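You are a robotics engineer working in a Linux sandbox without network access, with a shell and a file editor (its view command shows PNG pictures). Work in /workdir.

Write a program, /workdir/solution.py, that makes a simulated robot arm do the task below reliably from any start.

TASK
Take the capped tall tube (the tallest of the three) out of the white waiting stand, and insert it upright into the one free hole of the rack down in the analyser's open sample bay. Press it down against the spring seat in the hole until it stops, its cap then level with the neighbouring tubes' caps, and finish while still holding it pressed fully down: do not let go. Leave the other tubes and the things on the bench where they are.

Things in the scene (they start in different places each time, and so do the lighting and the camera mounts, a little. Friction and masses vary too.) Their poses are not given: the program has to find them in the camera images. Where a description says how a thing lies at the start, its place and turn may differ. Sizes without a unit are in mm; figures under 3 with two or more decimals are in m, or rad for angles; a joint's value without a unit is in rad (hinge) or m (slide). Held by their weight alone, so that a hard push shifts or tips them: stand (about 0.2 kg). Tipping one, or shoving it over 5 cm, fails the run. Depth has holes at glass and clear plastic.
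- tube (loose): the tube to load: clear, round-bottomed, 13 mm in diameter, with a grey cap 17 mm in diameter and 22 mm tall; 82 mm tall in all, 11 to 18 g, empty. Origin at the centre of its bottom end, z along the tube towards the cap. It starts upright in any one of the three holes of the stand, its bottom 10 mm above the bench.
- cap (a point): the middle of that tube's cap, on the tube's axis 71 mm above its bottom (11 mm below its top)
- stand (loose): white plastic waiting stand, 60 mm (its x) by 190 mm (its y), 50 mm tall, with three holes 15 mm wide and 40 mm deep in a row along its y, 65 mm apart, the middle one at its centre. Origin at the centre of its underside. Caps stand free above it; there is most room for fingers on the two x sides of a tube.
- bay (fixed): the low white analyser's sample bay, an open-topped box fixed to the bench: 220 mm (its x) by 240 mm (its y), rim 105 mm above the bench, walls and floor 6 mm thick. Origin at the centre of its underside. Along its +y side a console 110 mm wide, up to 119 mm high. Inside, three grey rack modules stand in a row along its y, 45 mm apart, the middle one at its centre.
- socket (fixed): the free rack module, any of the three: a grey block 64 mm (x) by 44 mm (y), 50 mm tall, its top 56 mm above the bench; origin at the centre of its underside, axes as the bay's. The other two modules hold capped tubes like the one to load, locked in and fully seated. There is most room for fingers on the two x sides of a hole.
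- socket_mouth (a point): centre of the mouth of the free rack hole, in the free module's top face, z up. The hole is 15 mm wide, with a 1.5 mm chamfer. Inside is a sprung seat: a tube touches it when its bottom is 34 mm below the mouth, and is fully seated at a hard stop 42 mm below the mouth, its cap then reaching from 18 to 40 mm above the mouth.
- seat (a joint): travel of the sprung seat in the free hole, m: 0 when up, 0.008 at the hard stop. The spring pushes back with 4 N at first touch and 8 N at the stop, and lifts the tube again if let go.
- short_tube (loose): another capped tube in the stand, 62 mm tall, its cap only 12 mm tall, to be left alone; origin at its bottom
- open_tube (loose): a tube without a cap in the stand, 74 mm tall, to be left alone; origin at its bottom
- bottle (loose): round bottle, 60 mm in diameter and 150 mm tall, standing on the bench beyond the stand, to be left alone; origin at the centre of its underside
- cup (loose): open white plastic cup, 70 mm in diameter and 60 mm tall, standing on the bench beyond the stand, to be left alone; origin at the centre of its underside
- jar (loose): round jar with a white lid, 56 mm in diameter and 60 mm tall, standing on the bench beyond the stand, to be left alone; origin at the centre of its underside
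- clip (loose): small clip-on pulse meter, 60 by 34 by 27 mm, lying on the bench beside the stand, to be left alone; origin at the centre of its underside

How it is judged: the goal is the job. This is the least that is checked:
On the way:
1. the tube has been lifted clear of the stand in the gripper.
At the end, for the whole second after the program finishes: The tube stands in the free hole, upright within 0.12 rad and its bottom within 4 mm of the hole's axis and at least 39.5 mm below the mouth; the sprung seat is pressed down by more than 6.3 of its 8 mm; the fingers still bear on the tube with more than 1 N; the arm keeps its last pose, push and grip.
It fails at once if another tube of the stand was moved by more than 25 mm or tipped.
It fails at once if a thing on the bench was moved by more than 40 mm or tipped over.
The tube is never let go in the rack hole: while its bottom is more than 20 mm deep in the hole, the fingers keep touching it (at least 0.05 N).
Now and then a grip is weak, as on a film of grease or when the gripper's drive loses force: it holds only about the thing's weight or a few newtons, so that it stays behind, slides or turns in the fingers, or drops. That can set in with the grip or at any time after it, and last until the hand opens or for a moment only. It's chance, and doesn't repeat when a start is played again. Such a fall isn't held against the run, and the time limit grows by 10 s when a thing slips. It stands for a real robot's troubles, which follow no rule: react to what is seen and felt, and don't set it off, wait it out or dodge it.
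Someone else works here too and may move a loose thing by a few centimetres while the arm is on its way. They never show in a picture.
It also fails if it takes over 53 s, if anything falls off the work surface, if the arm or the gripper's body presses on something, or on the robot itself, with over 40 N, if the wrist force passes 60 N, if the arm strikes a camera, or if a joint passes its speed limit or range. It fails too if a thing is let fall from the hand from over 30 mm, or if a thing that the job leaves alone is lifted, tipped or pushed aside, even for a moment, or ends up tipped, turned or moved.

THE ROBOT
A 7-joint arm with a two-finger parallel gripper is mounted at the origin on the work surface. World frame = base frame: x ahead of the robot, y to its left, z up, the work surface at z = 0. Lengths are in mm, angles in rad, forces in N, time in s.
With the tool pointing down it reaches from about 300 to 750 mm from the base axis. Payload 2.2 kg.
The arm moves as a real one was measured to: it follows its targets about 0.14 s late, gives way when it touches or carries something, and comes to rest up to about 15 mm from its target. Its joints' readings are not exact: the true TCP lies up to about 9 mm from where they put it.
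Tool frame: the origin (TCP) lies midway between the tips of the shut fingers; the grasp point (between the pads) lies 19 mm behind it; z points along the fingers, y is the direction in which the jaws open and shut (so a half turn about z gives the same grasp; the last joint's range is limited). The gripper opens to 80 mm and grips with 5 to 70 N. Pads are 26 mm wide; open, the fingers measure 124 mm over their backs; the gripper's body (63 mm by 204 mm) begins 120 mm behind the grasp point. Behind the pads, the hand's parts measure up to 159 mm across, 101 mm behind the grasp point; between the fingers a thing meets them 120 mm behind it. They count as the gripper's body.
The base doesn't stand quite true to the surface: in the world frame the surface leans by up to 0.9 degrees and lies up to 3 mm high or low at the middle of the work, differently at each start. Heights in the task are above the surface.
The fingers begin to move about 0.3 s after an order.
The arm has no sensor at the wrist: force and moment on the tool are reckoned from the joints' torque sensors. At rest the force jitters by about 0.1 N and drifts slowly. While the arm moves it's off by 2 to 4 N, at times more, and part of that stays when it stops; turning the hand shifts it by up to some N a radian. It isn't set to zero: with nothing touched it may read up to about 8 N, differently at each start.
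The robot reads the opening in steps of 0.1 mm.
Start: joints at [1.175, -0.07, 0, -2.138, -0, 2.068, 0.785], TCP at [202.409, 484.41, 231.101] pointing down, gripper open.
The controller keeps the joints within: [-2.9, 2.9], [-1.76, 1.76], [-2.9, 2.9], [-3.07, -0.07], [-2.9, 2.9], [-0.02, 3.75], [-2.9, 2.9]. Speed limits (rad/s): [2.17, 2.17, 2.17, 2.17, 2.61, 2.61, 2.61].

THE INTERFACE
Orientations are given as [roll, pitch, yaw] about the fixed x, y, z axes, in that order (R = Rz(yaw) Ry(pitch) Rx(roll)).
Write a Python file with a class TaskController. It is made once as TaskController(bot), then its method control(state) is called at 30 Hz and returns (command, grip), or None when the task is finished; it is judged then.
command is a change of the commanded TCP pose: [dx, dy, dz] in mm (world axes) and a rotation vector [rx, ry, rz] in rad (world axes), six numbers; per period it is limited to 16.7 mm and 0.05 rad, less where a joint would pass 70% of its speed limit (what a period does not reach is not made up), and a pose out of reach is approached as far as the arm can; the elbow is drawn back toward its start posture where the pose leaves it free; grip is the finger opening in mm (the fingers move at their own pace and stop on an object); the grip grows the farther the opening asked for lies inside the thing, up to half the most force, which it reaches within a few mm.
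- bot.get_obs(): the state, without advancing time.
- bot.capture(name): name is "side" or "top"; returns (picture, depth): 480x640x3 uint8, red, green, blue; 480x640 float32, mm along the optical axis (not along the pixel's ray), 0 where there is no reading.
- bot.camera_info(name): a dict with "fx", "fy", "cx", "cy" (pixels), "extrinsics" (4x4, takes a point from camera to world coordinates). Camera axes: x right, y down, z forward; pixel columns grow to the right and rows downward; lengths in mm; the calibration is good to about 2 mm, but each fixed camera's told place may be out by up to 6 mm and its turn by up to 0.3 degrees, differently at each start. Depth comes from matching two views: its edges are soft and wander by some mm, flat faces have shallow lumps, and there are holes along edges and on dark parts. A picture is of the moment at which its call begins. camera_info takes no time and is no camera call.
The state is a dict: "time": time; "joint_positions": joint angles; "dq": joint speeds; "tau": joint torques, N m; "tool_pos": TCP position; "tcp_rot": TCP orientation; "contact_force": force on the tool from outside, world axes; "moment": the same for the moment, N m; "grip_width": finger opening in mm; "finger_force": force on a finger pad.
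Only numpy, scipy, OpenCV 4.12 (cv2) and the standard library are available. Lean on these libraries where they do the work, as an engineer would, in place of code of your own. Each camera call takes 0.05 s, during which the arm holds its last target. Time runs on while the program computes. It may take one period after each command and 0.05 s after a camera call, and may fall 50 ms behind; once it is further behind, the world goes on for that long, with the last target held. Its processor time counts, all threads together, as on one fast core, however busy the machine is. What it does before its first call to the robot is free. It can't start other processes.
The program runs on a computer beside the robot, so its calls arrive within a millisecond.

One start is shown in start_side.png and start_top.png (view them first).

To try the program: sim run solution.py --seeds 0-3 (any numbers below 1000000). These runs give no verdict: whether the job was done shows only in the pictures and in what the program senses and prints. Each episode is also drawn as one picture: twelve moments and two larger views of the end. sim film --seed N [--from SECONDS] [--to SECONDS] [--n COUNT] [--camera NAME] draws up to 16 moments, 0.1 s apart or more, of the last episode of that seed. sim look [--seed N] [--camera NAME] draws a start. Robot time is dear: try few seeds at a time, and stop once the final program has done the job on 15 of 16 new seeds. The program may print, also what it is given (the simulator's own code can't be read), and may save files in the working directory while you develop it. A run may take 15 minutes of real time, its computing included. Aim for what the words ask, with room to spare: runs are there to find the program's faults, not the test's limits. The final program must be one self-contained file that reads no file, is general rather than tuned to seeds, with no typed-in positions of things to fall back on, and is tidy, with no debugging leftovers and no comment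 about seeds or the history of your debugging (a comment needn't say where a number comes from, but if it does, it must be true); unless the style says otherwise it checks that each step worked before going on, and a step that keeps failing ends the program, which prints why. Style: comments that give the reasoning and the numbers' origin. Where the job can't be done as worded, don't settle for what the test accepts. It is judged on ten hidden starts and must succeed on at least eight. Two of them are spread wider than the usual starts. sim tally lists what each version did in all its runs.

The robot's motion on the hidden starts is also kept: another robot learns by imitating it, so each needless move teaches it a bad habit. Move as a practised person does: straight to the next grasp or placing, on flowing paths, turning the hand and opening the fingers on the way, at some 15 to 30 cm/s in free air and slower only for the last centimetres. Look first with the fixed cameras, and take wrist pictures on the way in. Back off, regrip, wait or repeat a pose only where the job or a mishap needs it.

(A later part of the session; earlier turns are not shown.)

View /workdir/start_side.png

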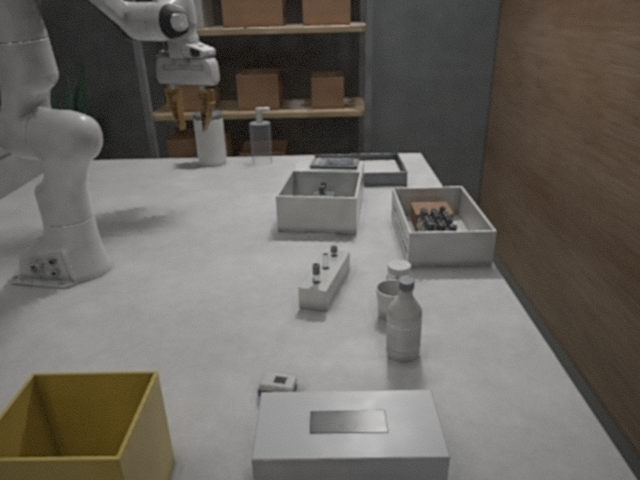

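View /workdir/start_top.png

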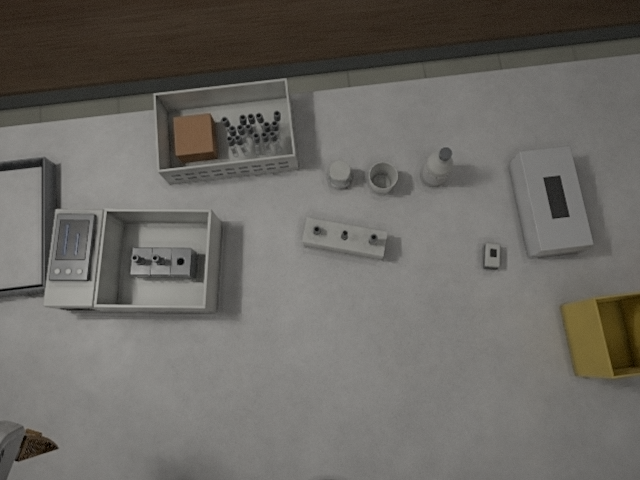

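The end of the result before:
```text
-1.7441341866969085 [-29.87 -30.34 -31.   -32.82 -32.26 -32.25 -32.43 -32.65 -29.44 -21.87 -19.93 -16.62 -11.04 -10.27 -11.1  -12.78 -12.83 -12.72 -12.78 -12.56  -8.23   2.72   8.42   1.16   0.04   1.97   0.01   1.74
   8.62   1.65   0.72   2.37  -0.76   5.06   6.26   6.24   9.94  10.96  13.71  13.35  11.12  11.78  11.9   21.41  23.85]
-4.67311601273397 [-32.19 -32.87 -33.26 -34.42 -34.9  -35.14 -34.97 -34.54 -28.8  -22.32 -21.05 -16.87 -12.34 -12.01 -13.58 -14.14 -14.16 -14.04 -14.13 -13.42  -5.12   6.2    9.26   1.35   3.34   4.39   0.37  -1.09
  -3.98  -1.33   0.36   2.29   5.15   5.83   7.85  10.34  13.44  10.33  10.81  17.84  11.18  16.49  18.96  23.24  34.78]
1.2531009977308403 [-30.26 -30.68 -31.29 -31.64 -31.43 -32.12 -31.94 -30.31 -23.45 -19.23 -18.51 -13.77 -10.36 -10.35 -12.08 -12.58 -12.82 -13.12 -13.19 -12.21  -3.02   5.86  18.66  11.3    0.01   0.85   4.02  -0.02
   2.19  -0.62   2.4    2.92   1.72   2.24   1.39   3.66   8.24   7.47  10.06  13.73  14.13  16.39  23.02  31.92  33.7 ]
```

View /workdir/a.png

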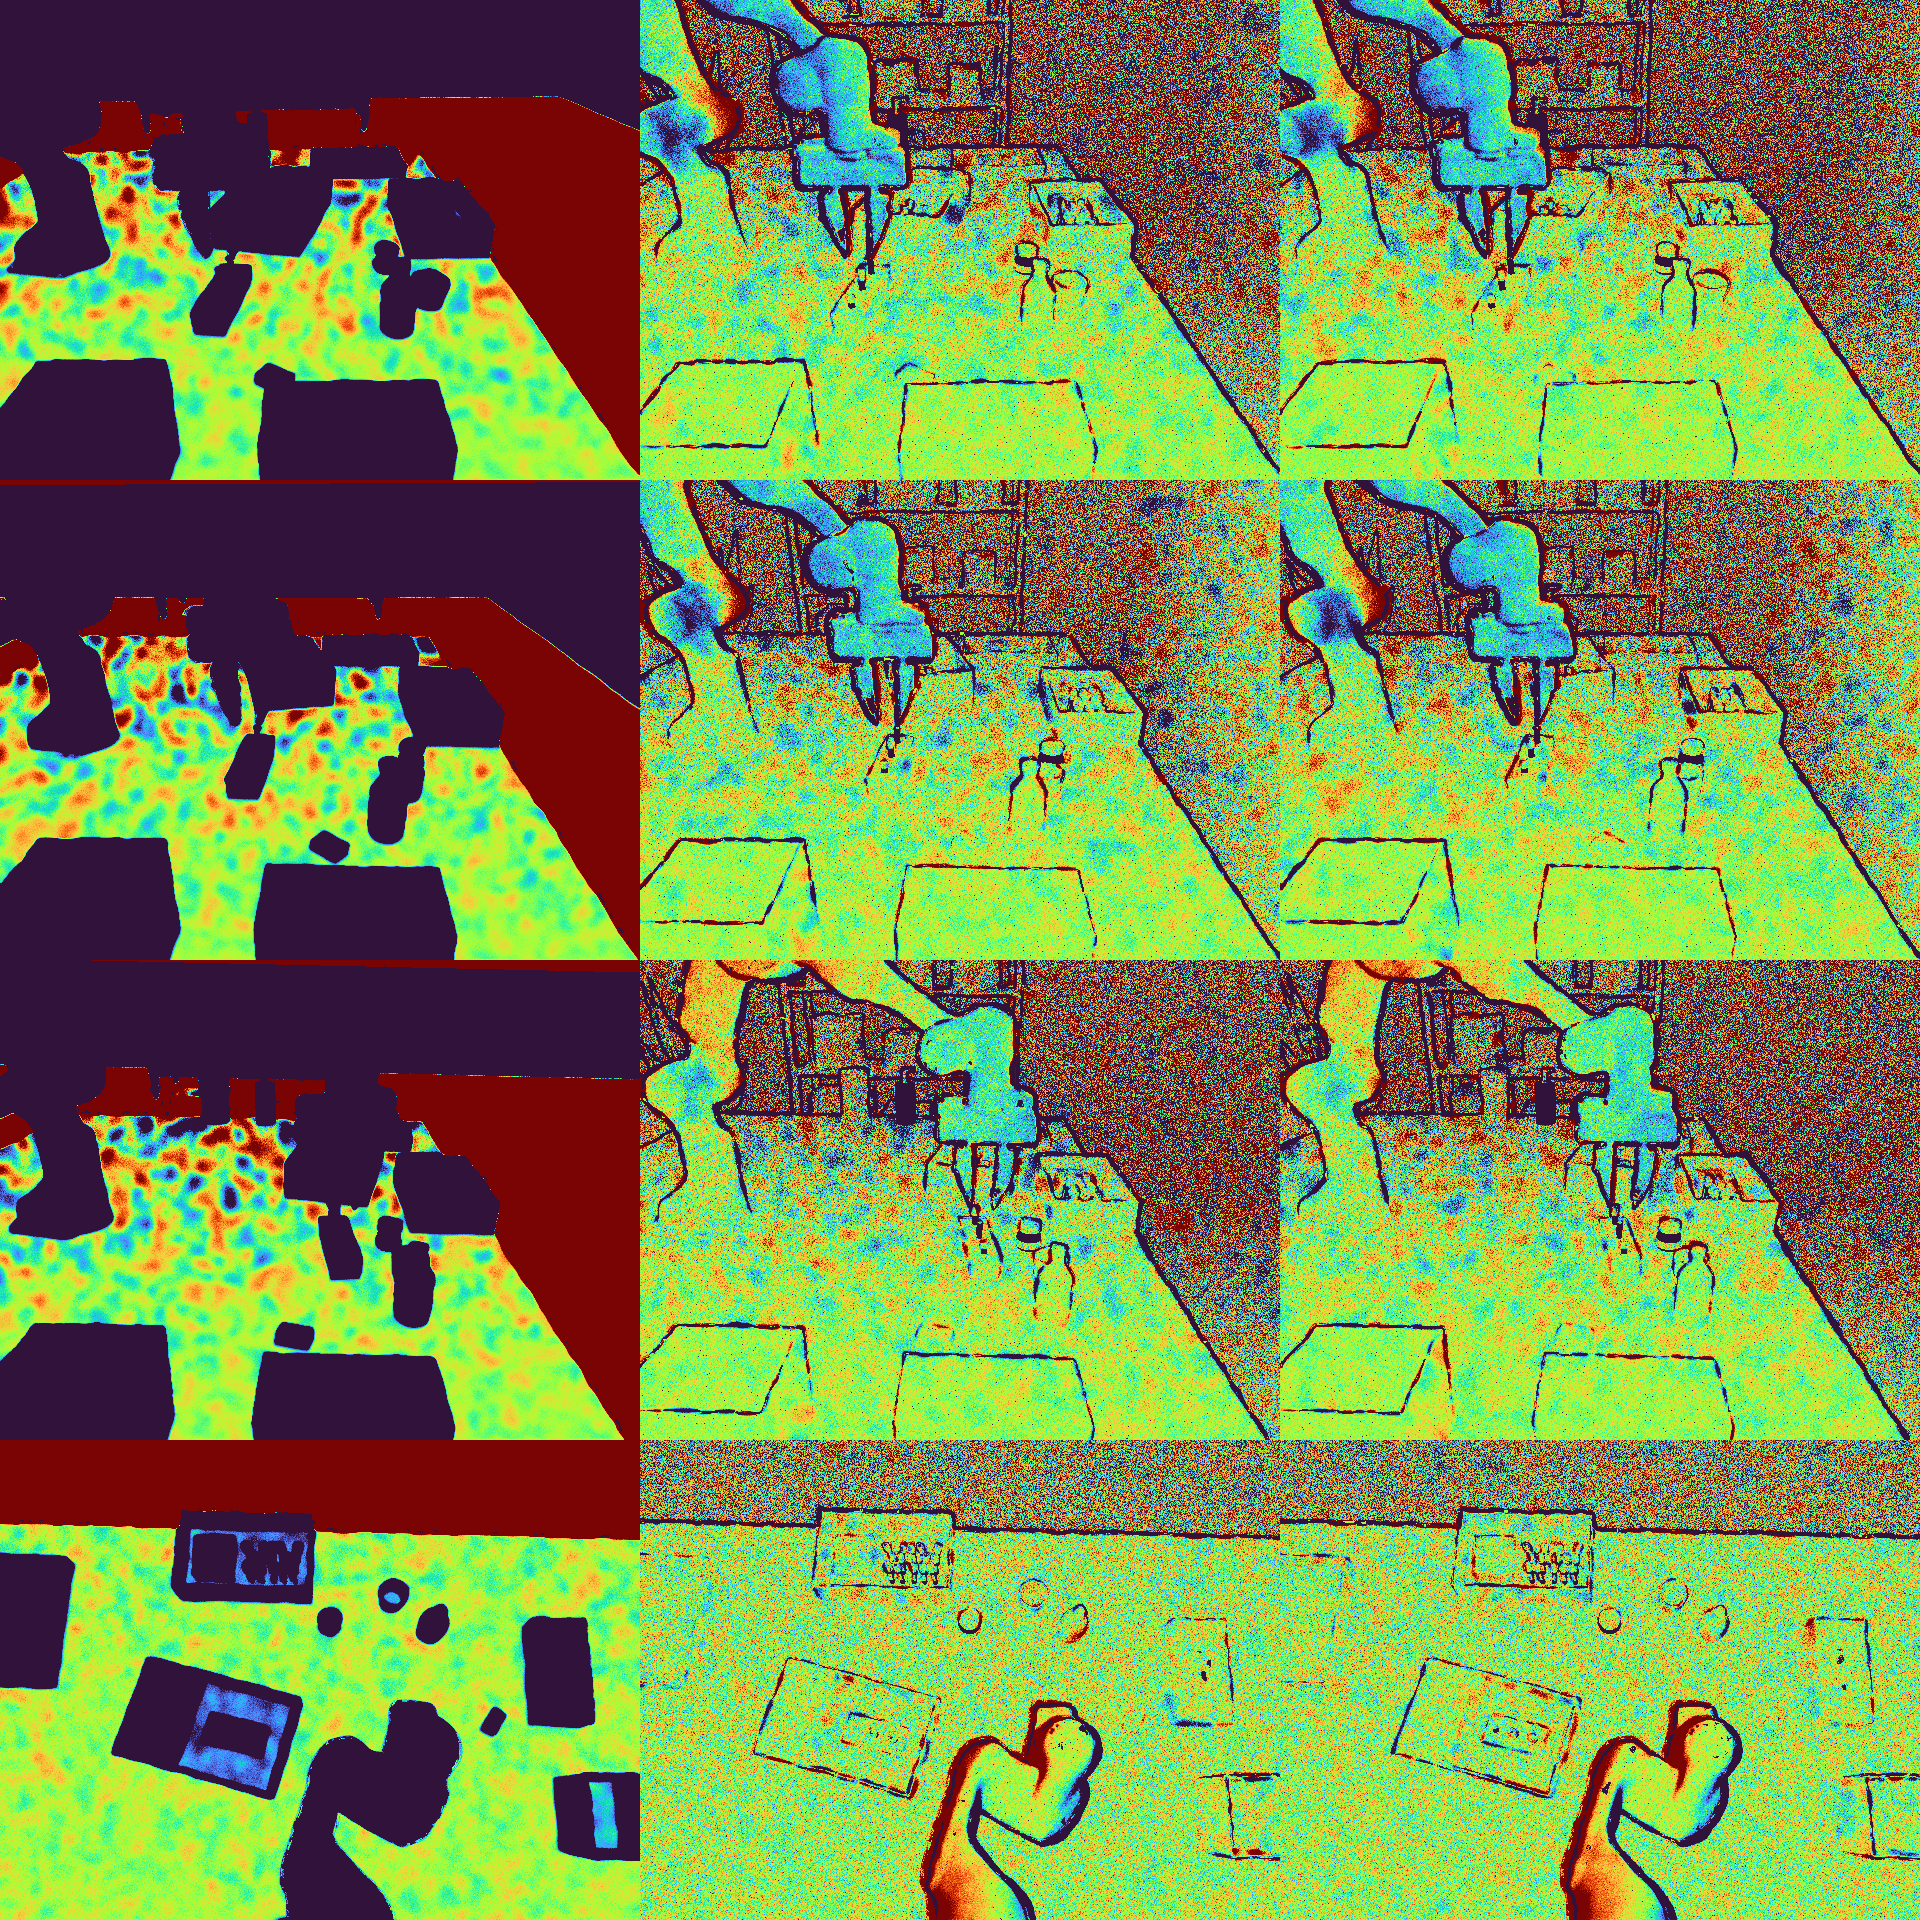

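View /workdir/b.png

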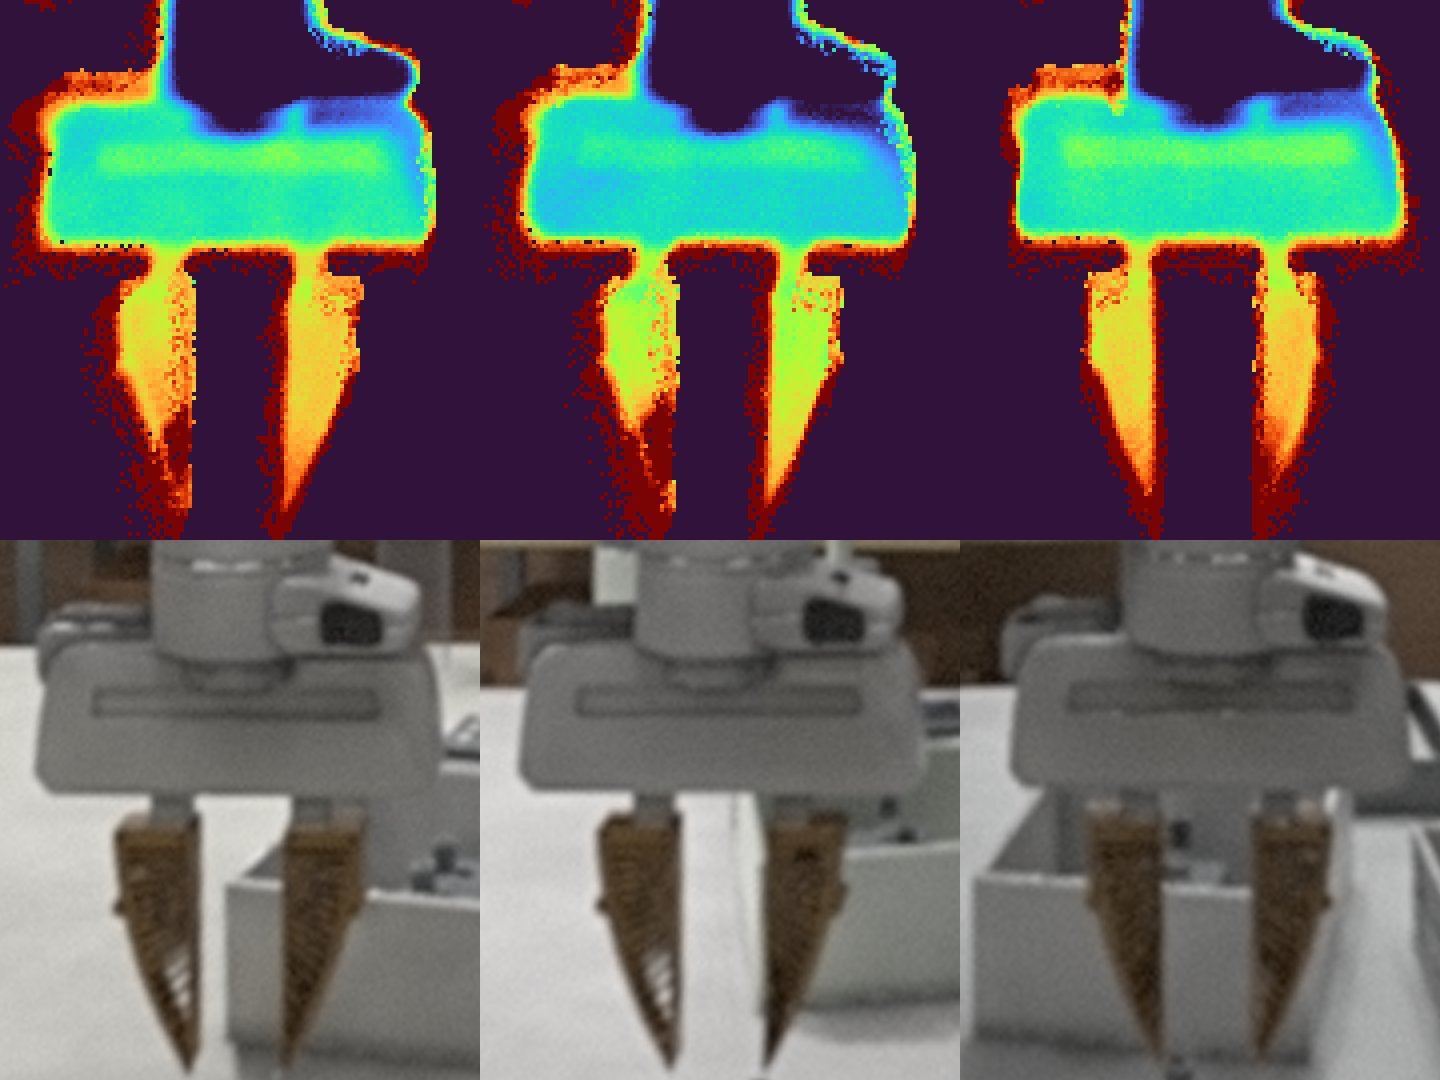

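```bash
cd /workdir; cat > vis.py <<'E'
import cv2
import numpy as np
from scipy.spatial.transform import Rotation

UP = np.array([0.0, 0.0, 1.0])

# Sizes from the task sheet. Heights are above the bench.
TUBE_LENGTH, TUBE_RADIUS = 82.0, 6.5
CAP_LENGTH, CAP_RADIUS = 22.0, 8.5
STAND_SIZE, STAND_TOP, STAND_PITCH, STAND_FLOOR = (60.0, 190.0), 50.0, 65.0, 10.0
CAP_TOP = STAND_FLOOR + TUBE_LENGTH
RACK_SIZE, RACK_TOP, RACK_PITCH = (64.0, 134.0), 56.0, 45.0
BAY_HALF, BAY_RIM, BAY_WALL = (110.0, 120.0), 105.0, 6.0
SEAT_TOUCH, SEAT_STOP = 34.0, 42.0

# Sizes measured in the camera pictures.
SEPTUM_RADIUS = 4.5         # the black dot on top of a cap
HAND_HALF_THICKNESS = 19.0  # tool axis to the flat side of the gripper's body
FINGER_HALF_WIDTH = 11.0
FINGER_PROFILE = [(0, 0), (2, 0), (23, -42), (36, -78), (38, -124), (0, -124)]  # (out from the pad, tool z)


def yaw_matrix(yaw):
    return Rotation.from_euler("z", yaw).as_matrix()


def circle(radius, z=0.0):
    a = np.linspace(0, 2 * np.pi, 20, endpoint=False)
    return np.c_[radius * np.cos(a), radius * np.sin(a), np.full(len(a), z)]


def rectangle(half_x, half_y, z):
    return np.array([[sx * half_x, sy * half_y, z] for sx in (-1, 1) for sy in (-1, 1)])


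class Camera:
    """A fixed pinhole camera; after level() its pose is in the bench frame (bench at z = 0)."""

    def __init__(self, info):
        self.focal = np.array([info["fx"], info["fy"]])
        self.centre = np.array([info["cx"], info["cy"]])
        pose = np.array(info["extrinsics"], float)
        self.rot, self.pos = pose[:3, :3], pose[:3, 3]
        v, u = np.mgrid[:480, :640]
        self.rays = np.dstack([(np.dstack([u, v]) - self.centre) / self.focal, np.ones(u.shape)])

    def project(self, points):
        local = (points - self.pos) @ self.rot
        return local[..., :2] / local[..., 2:] * self.focal + self.centre

    def on_plane(self, pixel, point, normal=UP):
        """Where the pixel's ray meets the plane through `point`."""
        ray = self.rot @ np.r_[(pixel - self.centre) / self.focal, 1.0]
        return self.pos + ray * ((point - self.pos) @ normal) / (ray @ normal)

    def cloud(self, depth, window=np.s_[:, :]):
        """Points of a window of the depth picture, NaN where there is no reading."""
        d = np.where(depth[window] > 0, depth[window], np.nan)
        return (self.rays[window] * d[..., None]) @ self.rot.T + self.pos

    def points_near(self, depth, point, reach):
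        """The points seen in a window that reaches `reach` mm to each side of `point`."""
        u, v = self.project(point)
        r = reach * self.focal[0] / ((point - self.pos) @ self.rot[:, 2])
        u0, u1, v0, v1 = np.maximum([u - r, u + r, v - r, v + r], 0).astype(int)
        points = self.cloud(depth, np.s_[v0:v1, u0:u1]).reshape(-1, 3)
        return points[np.isfinite(points[:, 0])]

    def level(self, depth):
        """Fit the bench plane and move into its frame. Returns the turn that this took."""
        p = self.cloud(depth, np.s_[::4, ::4]).reshape(-1, 3)
        p = p[(np.abs(p[:, 2]) < 25) & (p[:, 0] > 150) & (np.hypot(p[:, 0], p[:, 1]) < 850)]
        a = np.c_[p[:, :2], np.ones(len(p))]
        keep = np.ones(len(p), bool)
        for band in (8, 4, 3, 3):
            plane = np.linalg.lstsq(a[keep], p[keep, 2], rcond=None)[0]
            keep = np.abs(a @ plane - p[:, 2]) < band
        turn = Rotation.from_rotvec([-plane[1], plane[0], 0])
        pivot = p[keep].mean(axis=0)
        self.rot = turn.as_matrix() @ self.rot
        self.pos = turn.apply(self.pos - pivot) + pivot * [1, 1, 0]
        return turn

    def match(self, picture, shapes, reach):
        """Pixel shift that lays the outlines of convex shapes on the picture's edges.

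        shapes: (3-D corners, +1 if darker than its surroundings or -1 if brighter).
        Returns the shift and the mean edge strength there (0 if it is at the search's border).
        """
        spots, normals = [], []
        for corners, sign in shapes:
            hull = cv2.convexHull(self.project(corners).astype(np.float32))[:, 0]
            sides = np.roll(hull, -1, axis=0) - hull
            lengths = np.linalg.norm(sides, axis=1)
            starts = np.cumsum(lengths) - lengths
            along = np.linspace(0, lengths.sum(), 64, endpoint=False)
            i = np.searchsorted(starts, along, side="right") - 1
            tangent = sides[i] / lengths[i, None]
            spots.append(hull[i] + tangent * (along - starts[i])[:, None])
            normals.append(sign * tangent[:, ::-1] * [1, -1])
        spots, normals = np.vstack(spots), np.vstack(normals).astype(np.float32)
        # Blue shows the orange fingers darkest, and does as well as any channel for grey things.
        blue = cv2.GaussianBlur(picture[..., 2].astype(np.float32), (0, 0), 0.6)
        gradient = np.dstack([cv2.Sobel(blue, -1, *axis, scale=1 / 8) for axis in ((1, 0), (0, 1))])
        shift = np.zeros(2)
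        for steps in (np.arange(-reach, reach + 1.0), np.linspace(-0.8, 0.8, 17)):
            shifts = shift + np.dstack(np.meshgrid(steps, steps)).reshape(-1, 2)
            g = cv2.remap(gradient, (shifts[:, None] + spots).astype(np.float32), None, cv2.INTER_CUBIC)
            edge = g[..., 0] * normals[:, 0] + g[..., 1] * normals[:, 1]
            # Compressed, so that a whole faint outline outweighs one stray strong edge.
            score = np.arcsinh(edge / 3).mean(axis=1)
            shift = shifts[score.argmax()]
        return shift, (score.max() if np.abs(shift).max() < reach else 0.0)

    def locate(self, frame, origin, axes, shapes, face):
        """Refine a body's origin: range from the depth of a flat face, bearing from its outline.

        Depth edges wander but a large face averages its lumps out, and colour edges are sharp.
        shapes and face, a flat box (lowest corner, highest corner), are in the body's axes.
        """
        picture, depth = frame
        low, high = np.array(face, float)
        thin = int(np.argmin(high - low))
        points = self.points_near(depth, origin + axes @ (low + high) / 2, 120)
        for slack, reach in ((28, 11), (10, 2)):
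            local = (points - origin) @ axes
            margin = slack * np.eye(3)[thin]
            inside = np.all((local > low - margin) & (local < high + margin), axis=1)
            if inside.sum() < 100:
                return None
            origin = origin + axes[:, thin] * (np.median(local[inside, thin]) - low[thin])
            shift, score = self.match(picture, [(origin + c @ axes.T, s) for c, s in shapes], reach)
            self.score = score
            if score < 0.4:
                return None
            origin = self.on_plane(self.project(origin) + shift, origin, axes[:, thin])
        return origin


def merge(frames):
    """Average frames of a still scene; a depth pixel counts only where every frame has it."""
    pictures, depths = map(np.array, zip(*frames))
    return pictures.mean(axis=0, dtype=np.float32), depths.mean(axis=0) * (depths > 0).all(axis=0)


def find_block(cloud, size, top):
    """The level top face of this size and height in the top view: (centre, yaw), or None."""
    height = cloud[..., 2]
    mask = (np.abs(height - top) < 10).astype(np.uint8)
    mask = cv2.morphologyEx(mask, cv2.MORPH_CLOSE, np.ones((3, 3)))
    mask = cv2.morphologyEx(mask, cv2.MORPH_OPEN, np.ones((5, 5)))  # drops slices through walls
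    count, labels, stats, _ = cv2.connectedComponentsWithStats(mask)
    best, least = None, 25.0
    for label in range(1, count):
        if stats[label, cv2.CC_STAT_AREA] < 400:
            continue
        xy = cloud[(labels == label) & np.isfinite(height)][:, :2]
        centre, sides, angle = cv2.minAreaRect(xy.astype(np.float32))
        misfit = np.abs(np.sort(sides) - size).sum()
        if misfit < least:
            yaw = np.radians(angle + (90 if sides[0] > sides[1] else 0))
            best, least = (np.r_[centre, top], (yaw + np.pi / 2) % np.pi - np.pi / 2), misfit
    return best


def row_of_holes(centre, yaw, pitch):
    return centre + np.outer([-pitch, 0, pitch], yaw_matrix(yaw)[:, 1])


def count_above(camera, depth, hole, low, high):
    """How many depth points stand over a hole between two heights."""
    p = camera.points_near(depth, hole, 50)
    return int(((np.hypot(*(p - hole)[:, :2].T) < 13) & (p[:, 2] > low) & (p[:, 2] < high)).sum())


def centre_disc(camera, picture, guess, radius):
    """Centre of the dark level disc near `guess`, or None."""
    shift, score = camera.match(picture, [(guess + circle(radius), 1)], 4)
    return camera.on_plane(camera.project(guess) + shift, guess) if score > 0.5 else None


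def find_socket(top, frame):
    """From the top view: the free hole's mouth, the rack's centre and its yaw, or None."""
    picture, depth = frame
    rack = find_block(top.cloud(depth), RACK_SIZE, RACK_TOP)
    if rack is None:
        return None
    holes = row_of_holes(*rack, RACK_PITCH)
    free = int(np.argmin([count_above(top, depth, h, RACK_TOP + 15, BAY_RIM) for h in holes]))
    marks = [centre_disc(top, picture, h, 8.0) if i == free else
             centre_disc(top, picture, h + UP * (TUBE_LENGTH - SEAT_STOP), SEPTUM_RADIUS)
             for i, h in enumerate(holes)]
    if any(m is None for m in marks):
        return None
    row = marks[2] - marks[0]
    yaw = np.arctan2(-row[0], row[1])
    print('  marks',(np.array(marks)-holes)[:,:2].ravel(),yaw-rack[1])
    return marks[free], marks[free] - (free - 1) * RACK_PITCH * yaw_matrix(yaw)[:, 1], yaw


def find_tall_tube(top, frame):
    """From the top view: the top of the tall tube's cap and the stand's yaw, or None."""
    picture, depth = frame
    stand = find_block(top.cloud(depth), STAND_SIZE, STAND_TOP)
    if stand is None:
        return None
    holes = row_of_holes(*stand, STAND_PITCH)
    # The open tube ends 8 mm lower and is narrower, the short one ends 20 mm lower.
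    counts = [count_above(top, depth, h, CAP_TOP - 6, CAP_TOP + 10) for h in holes]
    print('  counts',counts)
    if max(counts) < 5:
        return None
    cap = centre_disc(top, picture, holes[np.argmax(counts)] + UP * (CAP_TOP - STAND_TOP), SEPTUM_RADIUS)
    print('  cap-hole',cap-holes[np.argmax(counts)])
    return None if cap is None else (cap, stand[1])


def locate_bay(side, frame, rack_centre, yaw):
    """The rack's centre as the side camera has it, from the bay's rim and its near wall."""
    (x, y), rim = BAY_HALF, BAY_RIM - RACK_TOP
    shapes = [(rectangle(x, y, rim), -1), (rectangle(x - BAY_WALL, y - BAY_WALL, rim), 1)]
    wall = [(15 - x, -y, 15 - RACK_TOP), (x - 15, -y, rim - 15)]
    return side.locate(frame, rack_centre, yaw_matrix(yaw), shapes, wall)


def locate_hand(side, frame, tcp, axes, opening):
    """The TCP as the side camera has it, from the fingers and the flat of the gripper's body."""
    shapes = [(np.array([[x, sign * (opening / 2 + out), z] for out, z in FINGER_PROFILE
                         for x in (-FINGER_HALF_WIDTH, FINGER_HALF_WIDTH)]), 1) for sign in (-1, 1)]
    x = HAND_HALF_THICKNESS * np.sign((side.pos - tcp) @ axes[:, 0])
    return side.locate(frame, tcp, axes, shapes, [(x, -80, -195), (x, 80, -147)])


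def locate_cap(side, frame, guess):
    """The top of the standing tall tube as the side camera has it, within 80 mm of `guess`."""
    picture, depth = frame
    p = side.points_near(depth, guess, 100)
    p = p[(np.hypot(*(p - guess)[:, :2].T) < 80) & (p[:, 2] > CAP_TOP - 15) & (p[:, 2] < CAP_TOP + 4)]
    if len(p) < 8:
        return None
    close = np.linalg.norm(p[:, None, :2] - p[None, :, :2], axis=2) < 12
    n=close.sum(axis=1).max()
    cap = np.r_[np.median(p[close[close.sum(axis=1).argmax()], :2], axis=0), CAP_TOP]
    c0=cap.copy()
    shift, score = side.match(picture, [(cap + np.vstack([circle(CAP_RADIUS), circle(CAP_RADIUS, -CAP_LENGTH)]), 1)], 4)
    cap=side.on_plane(side.project(cap) + shift, cap)
    print('    cap',n,c0-guess,cap-guess,score)
    return cap
E
cat > t1.py <<'E'
from vis import *
import pickle,time
np.set_printoptions(precision=2,suppress=True,linewidth=200)
for i in range(8):
    D=pickle.load(open(f'data/start{i}.pkl','rb'));print(i)
    top,side=Camera(D['top_i']),Camera(D['side_i']);t=time.process_time();ft,fs=merge(D['top'][:2]),merge(D['side'][:2])
    top.level(ft[1]);T=side.level(fs[1])
    m,c,yaw=find_socket(top,ft);cap,sy=find_tall_tube(top,ft)
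    b=locate_bay(side,fs,c,yaw);print('  bay',b-c,side.score,time.process_time()-t,locate_bay(side,merge(D['side'][2:]),c,yaw)-c)
    for f in D['side'][:3]:locate_cap(side,f,cap+(b-c)*[1,1,0])
    if i<3:
        x=pickle.load(open('data/ex_%d.pkl'%(319243,333032,312966)[i],'rb'))
        for j,f in enumerate(x['shots']):
            if 9<j<23:continue
            d=pickle.load(open(f,'rb'));st=d['side_st'];p=T.apply(st['tool_pos']-[500,0,0])+[500,0,0];t=time.process_time()
            r=locate_hand(side,d['side'],p,(T*Rotation.from_euler('xyz',st['tcp_rot'])).as_matrix(),st['grip_width'])
            print('      hand',j,p.round(),None if r is None else r-p,'%.2f %.3f'%(side.score,time.process_time()-t))
E
OMP_NUM_THREADS=1 python3 t1.py
```

```text
0
  marks [-4.32 -0.68 -2.37 -1.02 -1.56 -1.01] -0.030638644338067067
  counts [0, 33, 1]
  cap-hole [-1.29  0.87 42.  ]
  bay [-3.7   1.07 -0.05] 1.4096985 0.049994050999999984 [-3.43  0.99 -0.03]
    cap 46 [ 3.13 -3.92  0.  ] [ 2.22 -3.09  0.  ] 2.8492298
    cap 46 [ 3.45 -4.79  0.  ] [ 2.01 -3.14  0.  ] 2.8550944
    cap 48 [ 3.5  -4.94  0.  ] [ 2.19 -2.88  0.  ] 2.8442142
      hand 0 [202. 487. 224.] [-7.94  5.46  6.33] 1.47 0.007
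      hand 1 [451. 138. 197.] [ -6.61   6.22 -12.23] 1.02 0.007
      hand 2 [451. 138. 197.] [ -6.61   5.94 -12.22] 1.00 0.006
      hand 3 [424. -44. 178.] [-3.22  6.16 -9.47] 2.47 0.008
      hand 4 [424. -44. 178.] [-3.19  5.75 -8.99] 2.44 0.007
      hand 5 [ 380. -221.  181.] [-0.85  5.64 -7.52] 2.94 0.007
      hand 6 [ 380. -221.  181.] [-0.85  5.6  -7.52] 2.95 0.007
      hand 7 [ 384. -225.  127.] [-1.07  4.77 -8.05] 2.62 0.007
      hand 8 [ 384. -225.  127.] [-1.09  5.04 -8.27] 2.62 0.007
      hand 9 [ 385. -224.  128.] [-1.14  5.07 -8.93] 2.64 0.007
      hand 23 [ 387. -226.  198.] [-0.64  5.79 -7.62] 2.93 0.007
      hand 24 [ 387. -226.  198.] [-0.45  5.61 -7.62] 2.93 0.007
      hand 25 [451. 139. 197.] [-5.22  7.17  2.41] 1.28 0.007
      hand 26 [451. 140. 197.] [-5.43  5.56  2.67] 1.31 0.007
      hand 27 [456. 141. 132.] [ -5.09   6.35 -13.25] 2.26 0.007
      hand 28 [456. 141. 132.] [ -5.27   5.88 -11.88] 2.28 0.006
      hand 29 [459. 143. 215.] [ -9.38   6.06 -10.93] 0.75 0.006
      hand 30 [459. 143. 215.] [ -9.42   6.62 -11.45] 0.77 0.007
      hand 31 [ 498. -393.  300.] [  2.67   5.78 -10.36] 1.81 0.008
      hand 32 [ 498. -393.  300.] [  2.68   5.76 -10.2 ] 1.79 0.008
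      hand 33 [ 500. -392.  300.] None 0.00 0.008
      hand 34 [ 500. -392.  300.] None 0.00 0.008
      hand 35 [ 500. -392.  299.] None 0.00 0.002
      hand 36 [ 500. -392.  299.] None 0.00 0.002
1
  marks [-1.75  1.55 -0.54  1.11  0.65  2.09] -0.027365753846561397
  counts [0, 24, 0]
  cap-hole [-0.96  0.99 42.  ]
  bay [  1.57 -12.45  -1.46] 0.79269224 0.03884381399999992 [  1.55 -12.35  -1.46]
    cap 47 [ 1.65 -1.23  0.  ] [1.38 0.62 0.  ] 2.5597177
    cap 52 [ 2.1  -2.96  0.  ] [1.63 0.27 0.  ] 2.5651035
    cap 41 [2.91 0.21 0.  ] [1.67 0.19 0.  ] 2.5767865
      hand 0 [199. 484. 227.] [-4.06 -3.73  5.65] 1.57 0.007
      hand 1 [454. 323. 197.] [-2.21 -2.34 11.45] 0.81 0.006
      hand 2 [454. 323. 197.] [-2.18 -2.7  12.31] 0.80 0.006
      hand 3 [441.  89. 175.] [-1.33 -1.1   3.55] 1.32 0.007
      hand 4 [441.  88. 175.] [-1.32 -0.98  3.81] 1.32 0.007
      hand 5 [ 414. -152.  178.] [ 0.67  0.46 -5.65] 2.85 0.007
      hand 6 [ 414. -152.  178.] [ 0.66  0.25 -5.64] 2.87 0.007
      hand 7 [ 416. -153.  124.] [ 0.08  0.31 -5.66] 2.92 0.007
      hand 8 [ 416. -153.  124.] [ 0.08  0.13 -5.66] 2.92 0.007
      hand 9 [ 417. -152.  124.] [ 0.09  0.45 -5.44] 2.88 0.007
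      hand 23 [ 419. -155.  194.] [ 0.65  0.66 -5.99] 2.68 0.007
      hand 24 [ 419. -155.  194.] [ 0.85  0.62 -5.99] 2.68 0.007
      hand 25 [455. 325. 197.] [-9.73 -3.24  4.86] 0.92 0.006
      hand 26 [455. 325. 197.] [-8.89 -3.29  4.57] 0.93 0.006
      hand 27 [458. 327. 131.] [-7.95 -1.87  4.18] 1.06 0.006
      hand 28 [458. 327. 131.] [-9.11 -2.24  3.88] 1.10 0.007
      hand 29 [462. 324. 216.] [-5.95 -2.86  7.68] 0.92 0.007
      hand 30 [462. 324. 216.] [-6.53 -2.16  7.11] 0.90 0.006
      hand 31 [ 495. -396.  295.] [ 3.51  1.86 -6.06] 1.91 0.009
      hand 32 [ 496. -396.  295.] [ 3.49  1.82 -6.54] 1.90 0.008
      hand 33 [ 497. -395.  295.] [ 3.98  1.86 -0.61] 2.12 0.009
      hand 34 [ 497. -395.  295.] [ 4.01  1.91 -0.77] 2.14 0.009
      hand 35 [ 497. -395.  294.] None 0.00 0.009
      hand 36 [ 497. -395.  294.] None 0.00 0.008
2
  marks [-0.94  0.05 -1.45 -0.05 -1.24  0.43] 0.004129146257053545
  counts [0, 0, 28]
  cap-hole [ 1.32  2.18 42.  ]
  bay [ 1.72 -0.24 -0.12] 1.3213633 0.038141214000000034 [ 1.63 -0.62  0.18]
    cap 33 [-3.3  -3.31  0.  ] [ 0.47 -2.05  0.  ] 1.706794
    cap 27 [-3.27 -3.3   0.  ] [ 0.52 -1.53  0.  ] 1.7165858
    cap 27 [-5.36 -2.87  0.  ] [ 0.63 -1.49  0.  ] 1.6704805
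      hand 0 [204. 487. 227.] [-2.27  3.52  7.59] 0.99 0.007
      hand 1 [618. 263. 193.] [ 7.48  6.88 -9.39] 0.79 0.007
      hand 2 [618. 263. 192.] [ 8.02  6.81 -9.09] 0.74 0.007
      hand 3 [627.  68. 172.] [ 1.87  7.98 -9.87] 1.52 0.007
      hand 4 [627.  68. 172.] [  1.89   8.39 -10.39] 1.53 0.007
      hand 5 [ 618. -129.  177.] [ 4.52  8.47 -9.47] 2.15 0.007
      hand 6 [ 618. -129.  177.] [  4.75   8.22 -10.12] 2.13 0.007
      hand 7 [ 622. -130.  122.] [ 3.88  8.25 -7.32] 2.05 0.007
      hand 8 [ 622. -130.  122.] [ 3.87  8.32 -7.32] 2.03 0.007
      hand 9 [ 622. -129.  122.] [ 3.82  8.09 -7.09] 2.03 0.007
      hand 23 [ 625. -129.  197.] [  4.65   8.41 -10.41] 1.89 0.007
      hand 24 [ 625. -129.  197.] [  4.66   8.36 -10.63] 1.90 0.007
      hand 25 [618. 261. 193.] [ 7.6   6.66 -8.53] 0.68 0.006
      hand 26 [618. 261. 193.] [ 7.63  7.37 -9.38] 0.67 0.006
      hand 27 [622. 259. 127.] [ 0.83  7.03 -9.94] 1.32 0.006
      hand 28 [622. 259. 127.] [  0.83   7.97 -10.26] 1.30 0.006
      hand 29 [624. 260. 213.] [  0.66   6.76 -11.13] 0.57 0.006
      hand 30 [624. 260. 213.] None 0.00 0.006
      hand 31 [ 501. -393.  301.] [ 6.64  7.76 -7.9 ] 1.95 0.009
      hand 32 [ 501. -393.  301.] [ 6.79  7.82 -8.21] 1.91 0.008
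      hand 33 [ 502. -392.  300.] [7.15 7.06 0.18] 2.10 0.008
      hand 34 [ 502. -392.  300.] [ 6.96  7.86 -0.16] 2.10 0.008
      hand 35 [ 503. -391.  300.] None 2.10 0.002
      hand 36 [ 503. -391.  300.] None 2.10 0.002
3
  marks [-1.62  1.52 -0.46  1.52  0.42  1.35] -0.022638244303830143
  counts [0, 0, 21]
  cap-hole [-0.46  0.22 42.  ]
  bay [5.51 7.84 0.03] 1.3474431 0.03628697599999997 [5.5  8.13 0.03]
    cap 43 [-1.41 -4.21  0.  ] [-1.92 -1.65  0.  ] 2.627651
    cap 50 [-2.51 -3.37  0.  ] [-1.99 -1.62  0.  ] 2.6324806
    cap 44 [-2.58 -2.91  0.  ] [-1.85 -1.58  0.  ] 2.6317556
4
  marks [-1.52  1.96 -0.63  1.76  0.51  1.17] -0.02383746530484715
  counts [0, 0, 15]
  cap-hole [-1.76  0.7  42.  ]
  bay [-2.77 -1.63 -3.4 ] 0.68258905 0.03708275299999997 [-2.88 -2.2  -3.1 ]
    cap 29 [ 2.56 -7.14  0.  ] [ 4.52 -6.19  0.  ] 1.8731536
    cap 30 [ 5.14 -7.62  0.  ] [ 4.43 -6.5   0.  ] 1.8709265
    cap 27 [ 4.63 -6.28  0.  ] [ 4.9  -7.36  0.  ] 1.8734543
5
  marks [-1.16  1.38 -0.19  1.13  0.51  1.15] -0.018767131281848523
  counts [22, 0, 0]
  cap-hole [-0.9   1.43 42.  ]
  bay [-6.05 -2.47 -1.13] 1.3073094 0.03495057299999993 [-6.04 -2.35 -1.43]
    cap 72 [ 2.42 -4.25  0.  ] [ 5.46 -3.53  0.  ] 2.2051694
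    cap 63 [ 2.51 -5.32  0.  ] [ 5.42 -3.48  0.  ] 2.236667
    cap 64 [ 2.55 -3.41  0.  ] [ 5.55 -3.44  0.  ] 2.2190557
6
  marks [-2.11  0.63 -1.81  0.81 -2.04  1.  ] -0.0004969238605940923
  counts [0, 23, 0]
  cap-hole [ 1.19  1.95 42.  ]
  bay [ 0.49  7.64 -0.  ] 0.76028395 0.036846783999999966 [ 0.74  7.38 -0.28]
    cap 59 [ 0.06 -5.92  0.  ] [-0.27 -1.36  0.  ] 2.4501314
    cap 57 [ 0.18 -5.17  0.  ] [-0.39 -1.44  0.  ] 2.4441972
    cap 60 [ 0.1 -5.3  0. ] [-0.45 -1.15  0.  ] 2.4451926
7
  marks [-1.73  1.11 -1.46  0.69 -0.99  0.32] -0.009313112836280696
  counts [20, 0, 1]
  cap-hole [ 0.09 -0.88 42.  ]
  bay [-2.22 -2.54 -0.89] 1.3293834 0.03546599599999989 [-2.26 -2.84 -0.61]
    cap 73 [-2.55 -1.42  0.  ] [-1.55 -0.56  0.  ] 2.4170518
    cap 84 [-3.91 -1.62  0.  ] [-1.41 -0.53  0.  ] 2.4141254
    cap 84 [-3.92 -1.74  0.  ] [-1.42 -0.65  0.  ] 2.401423
```

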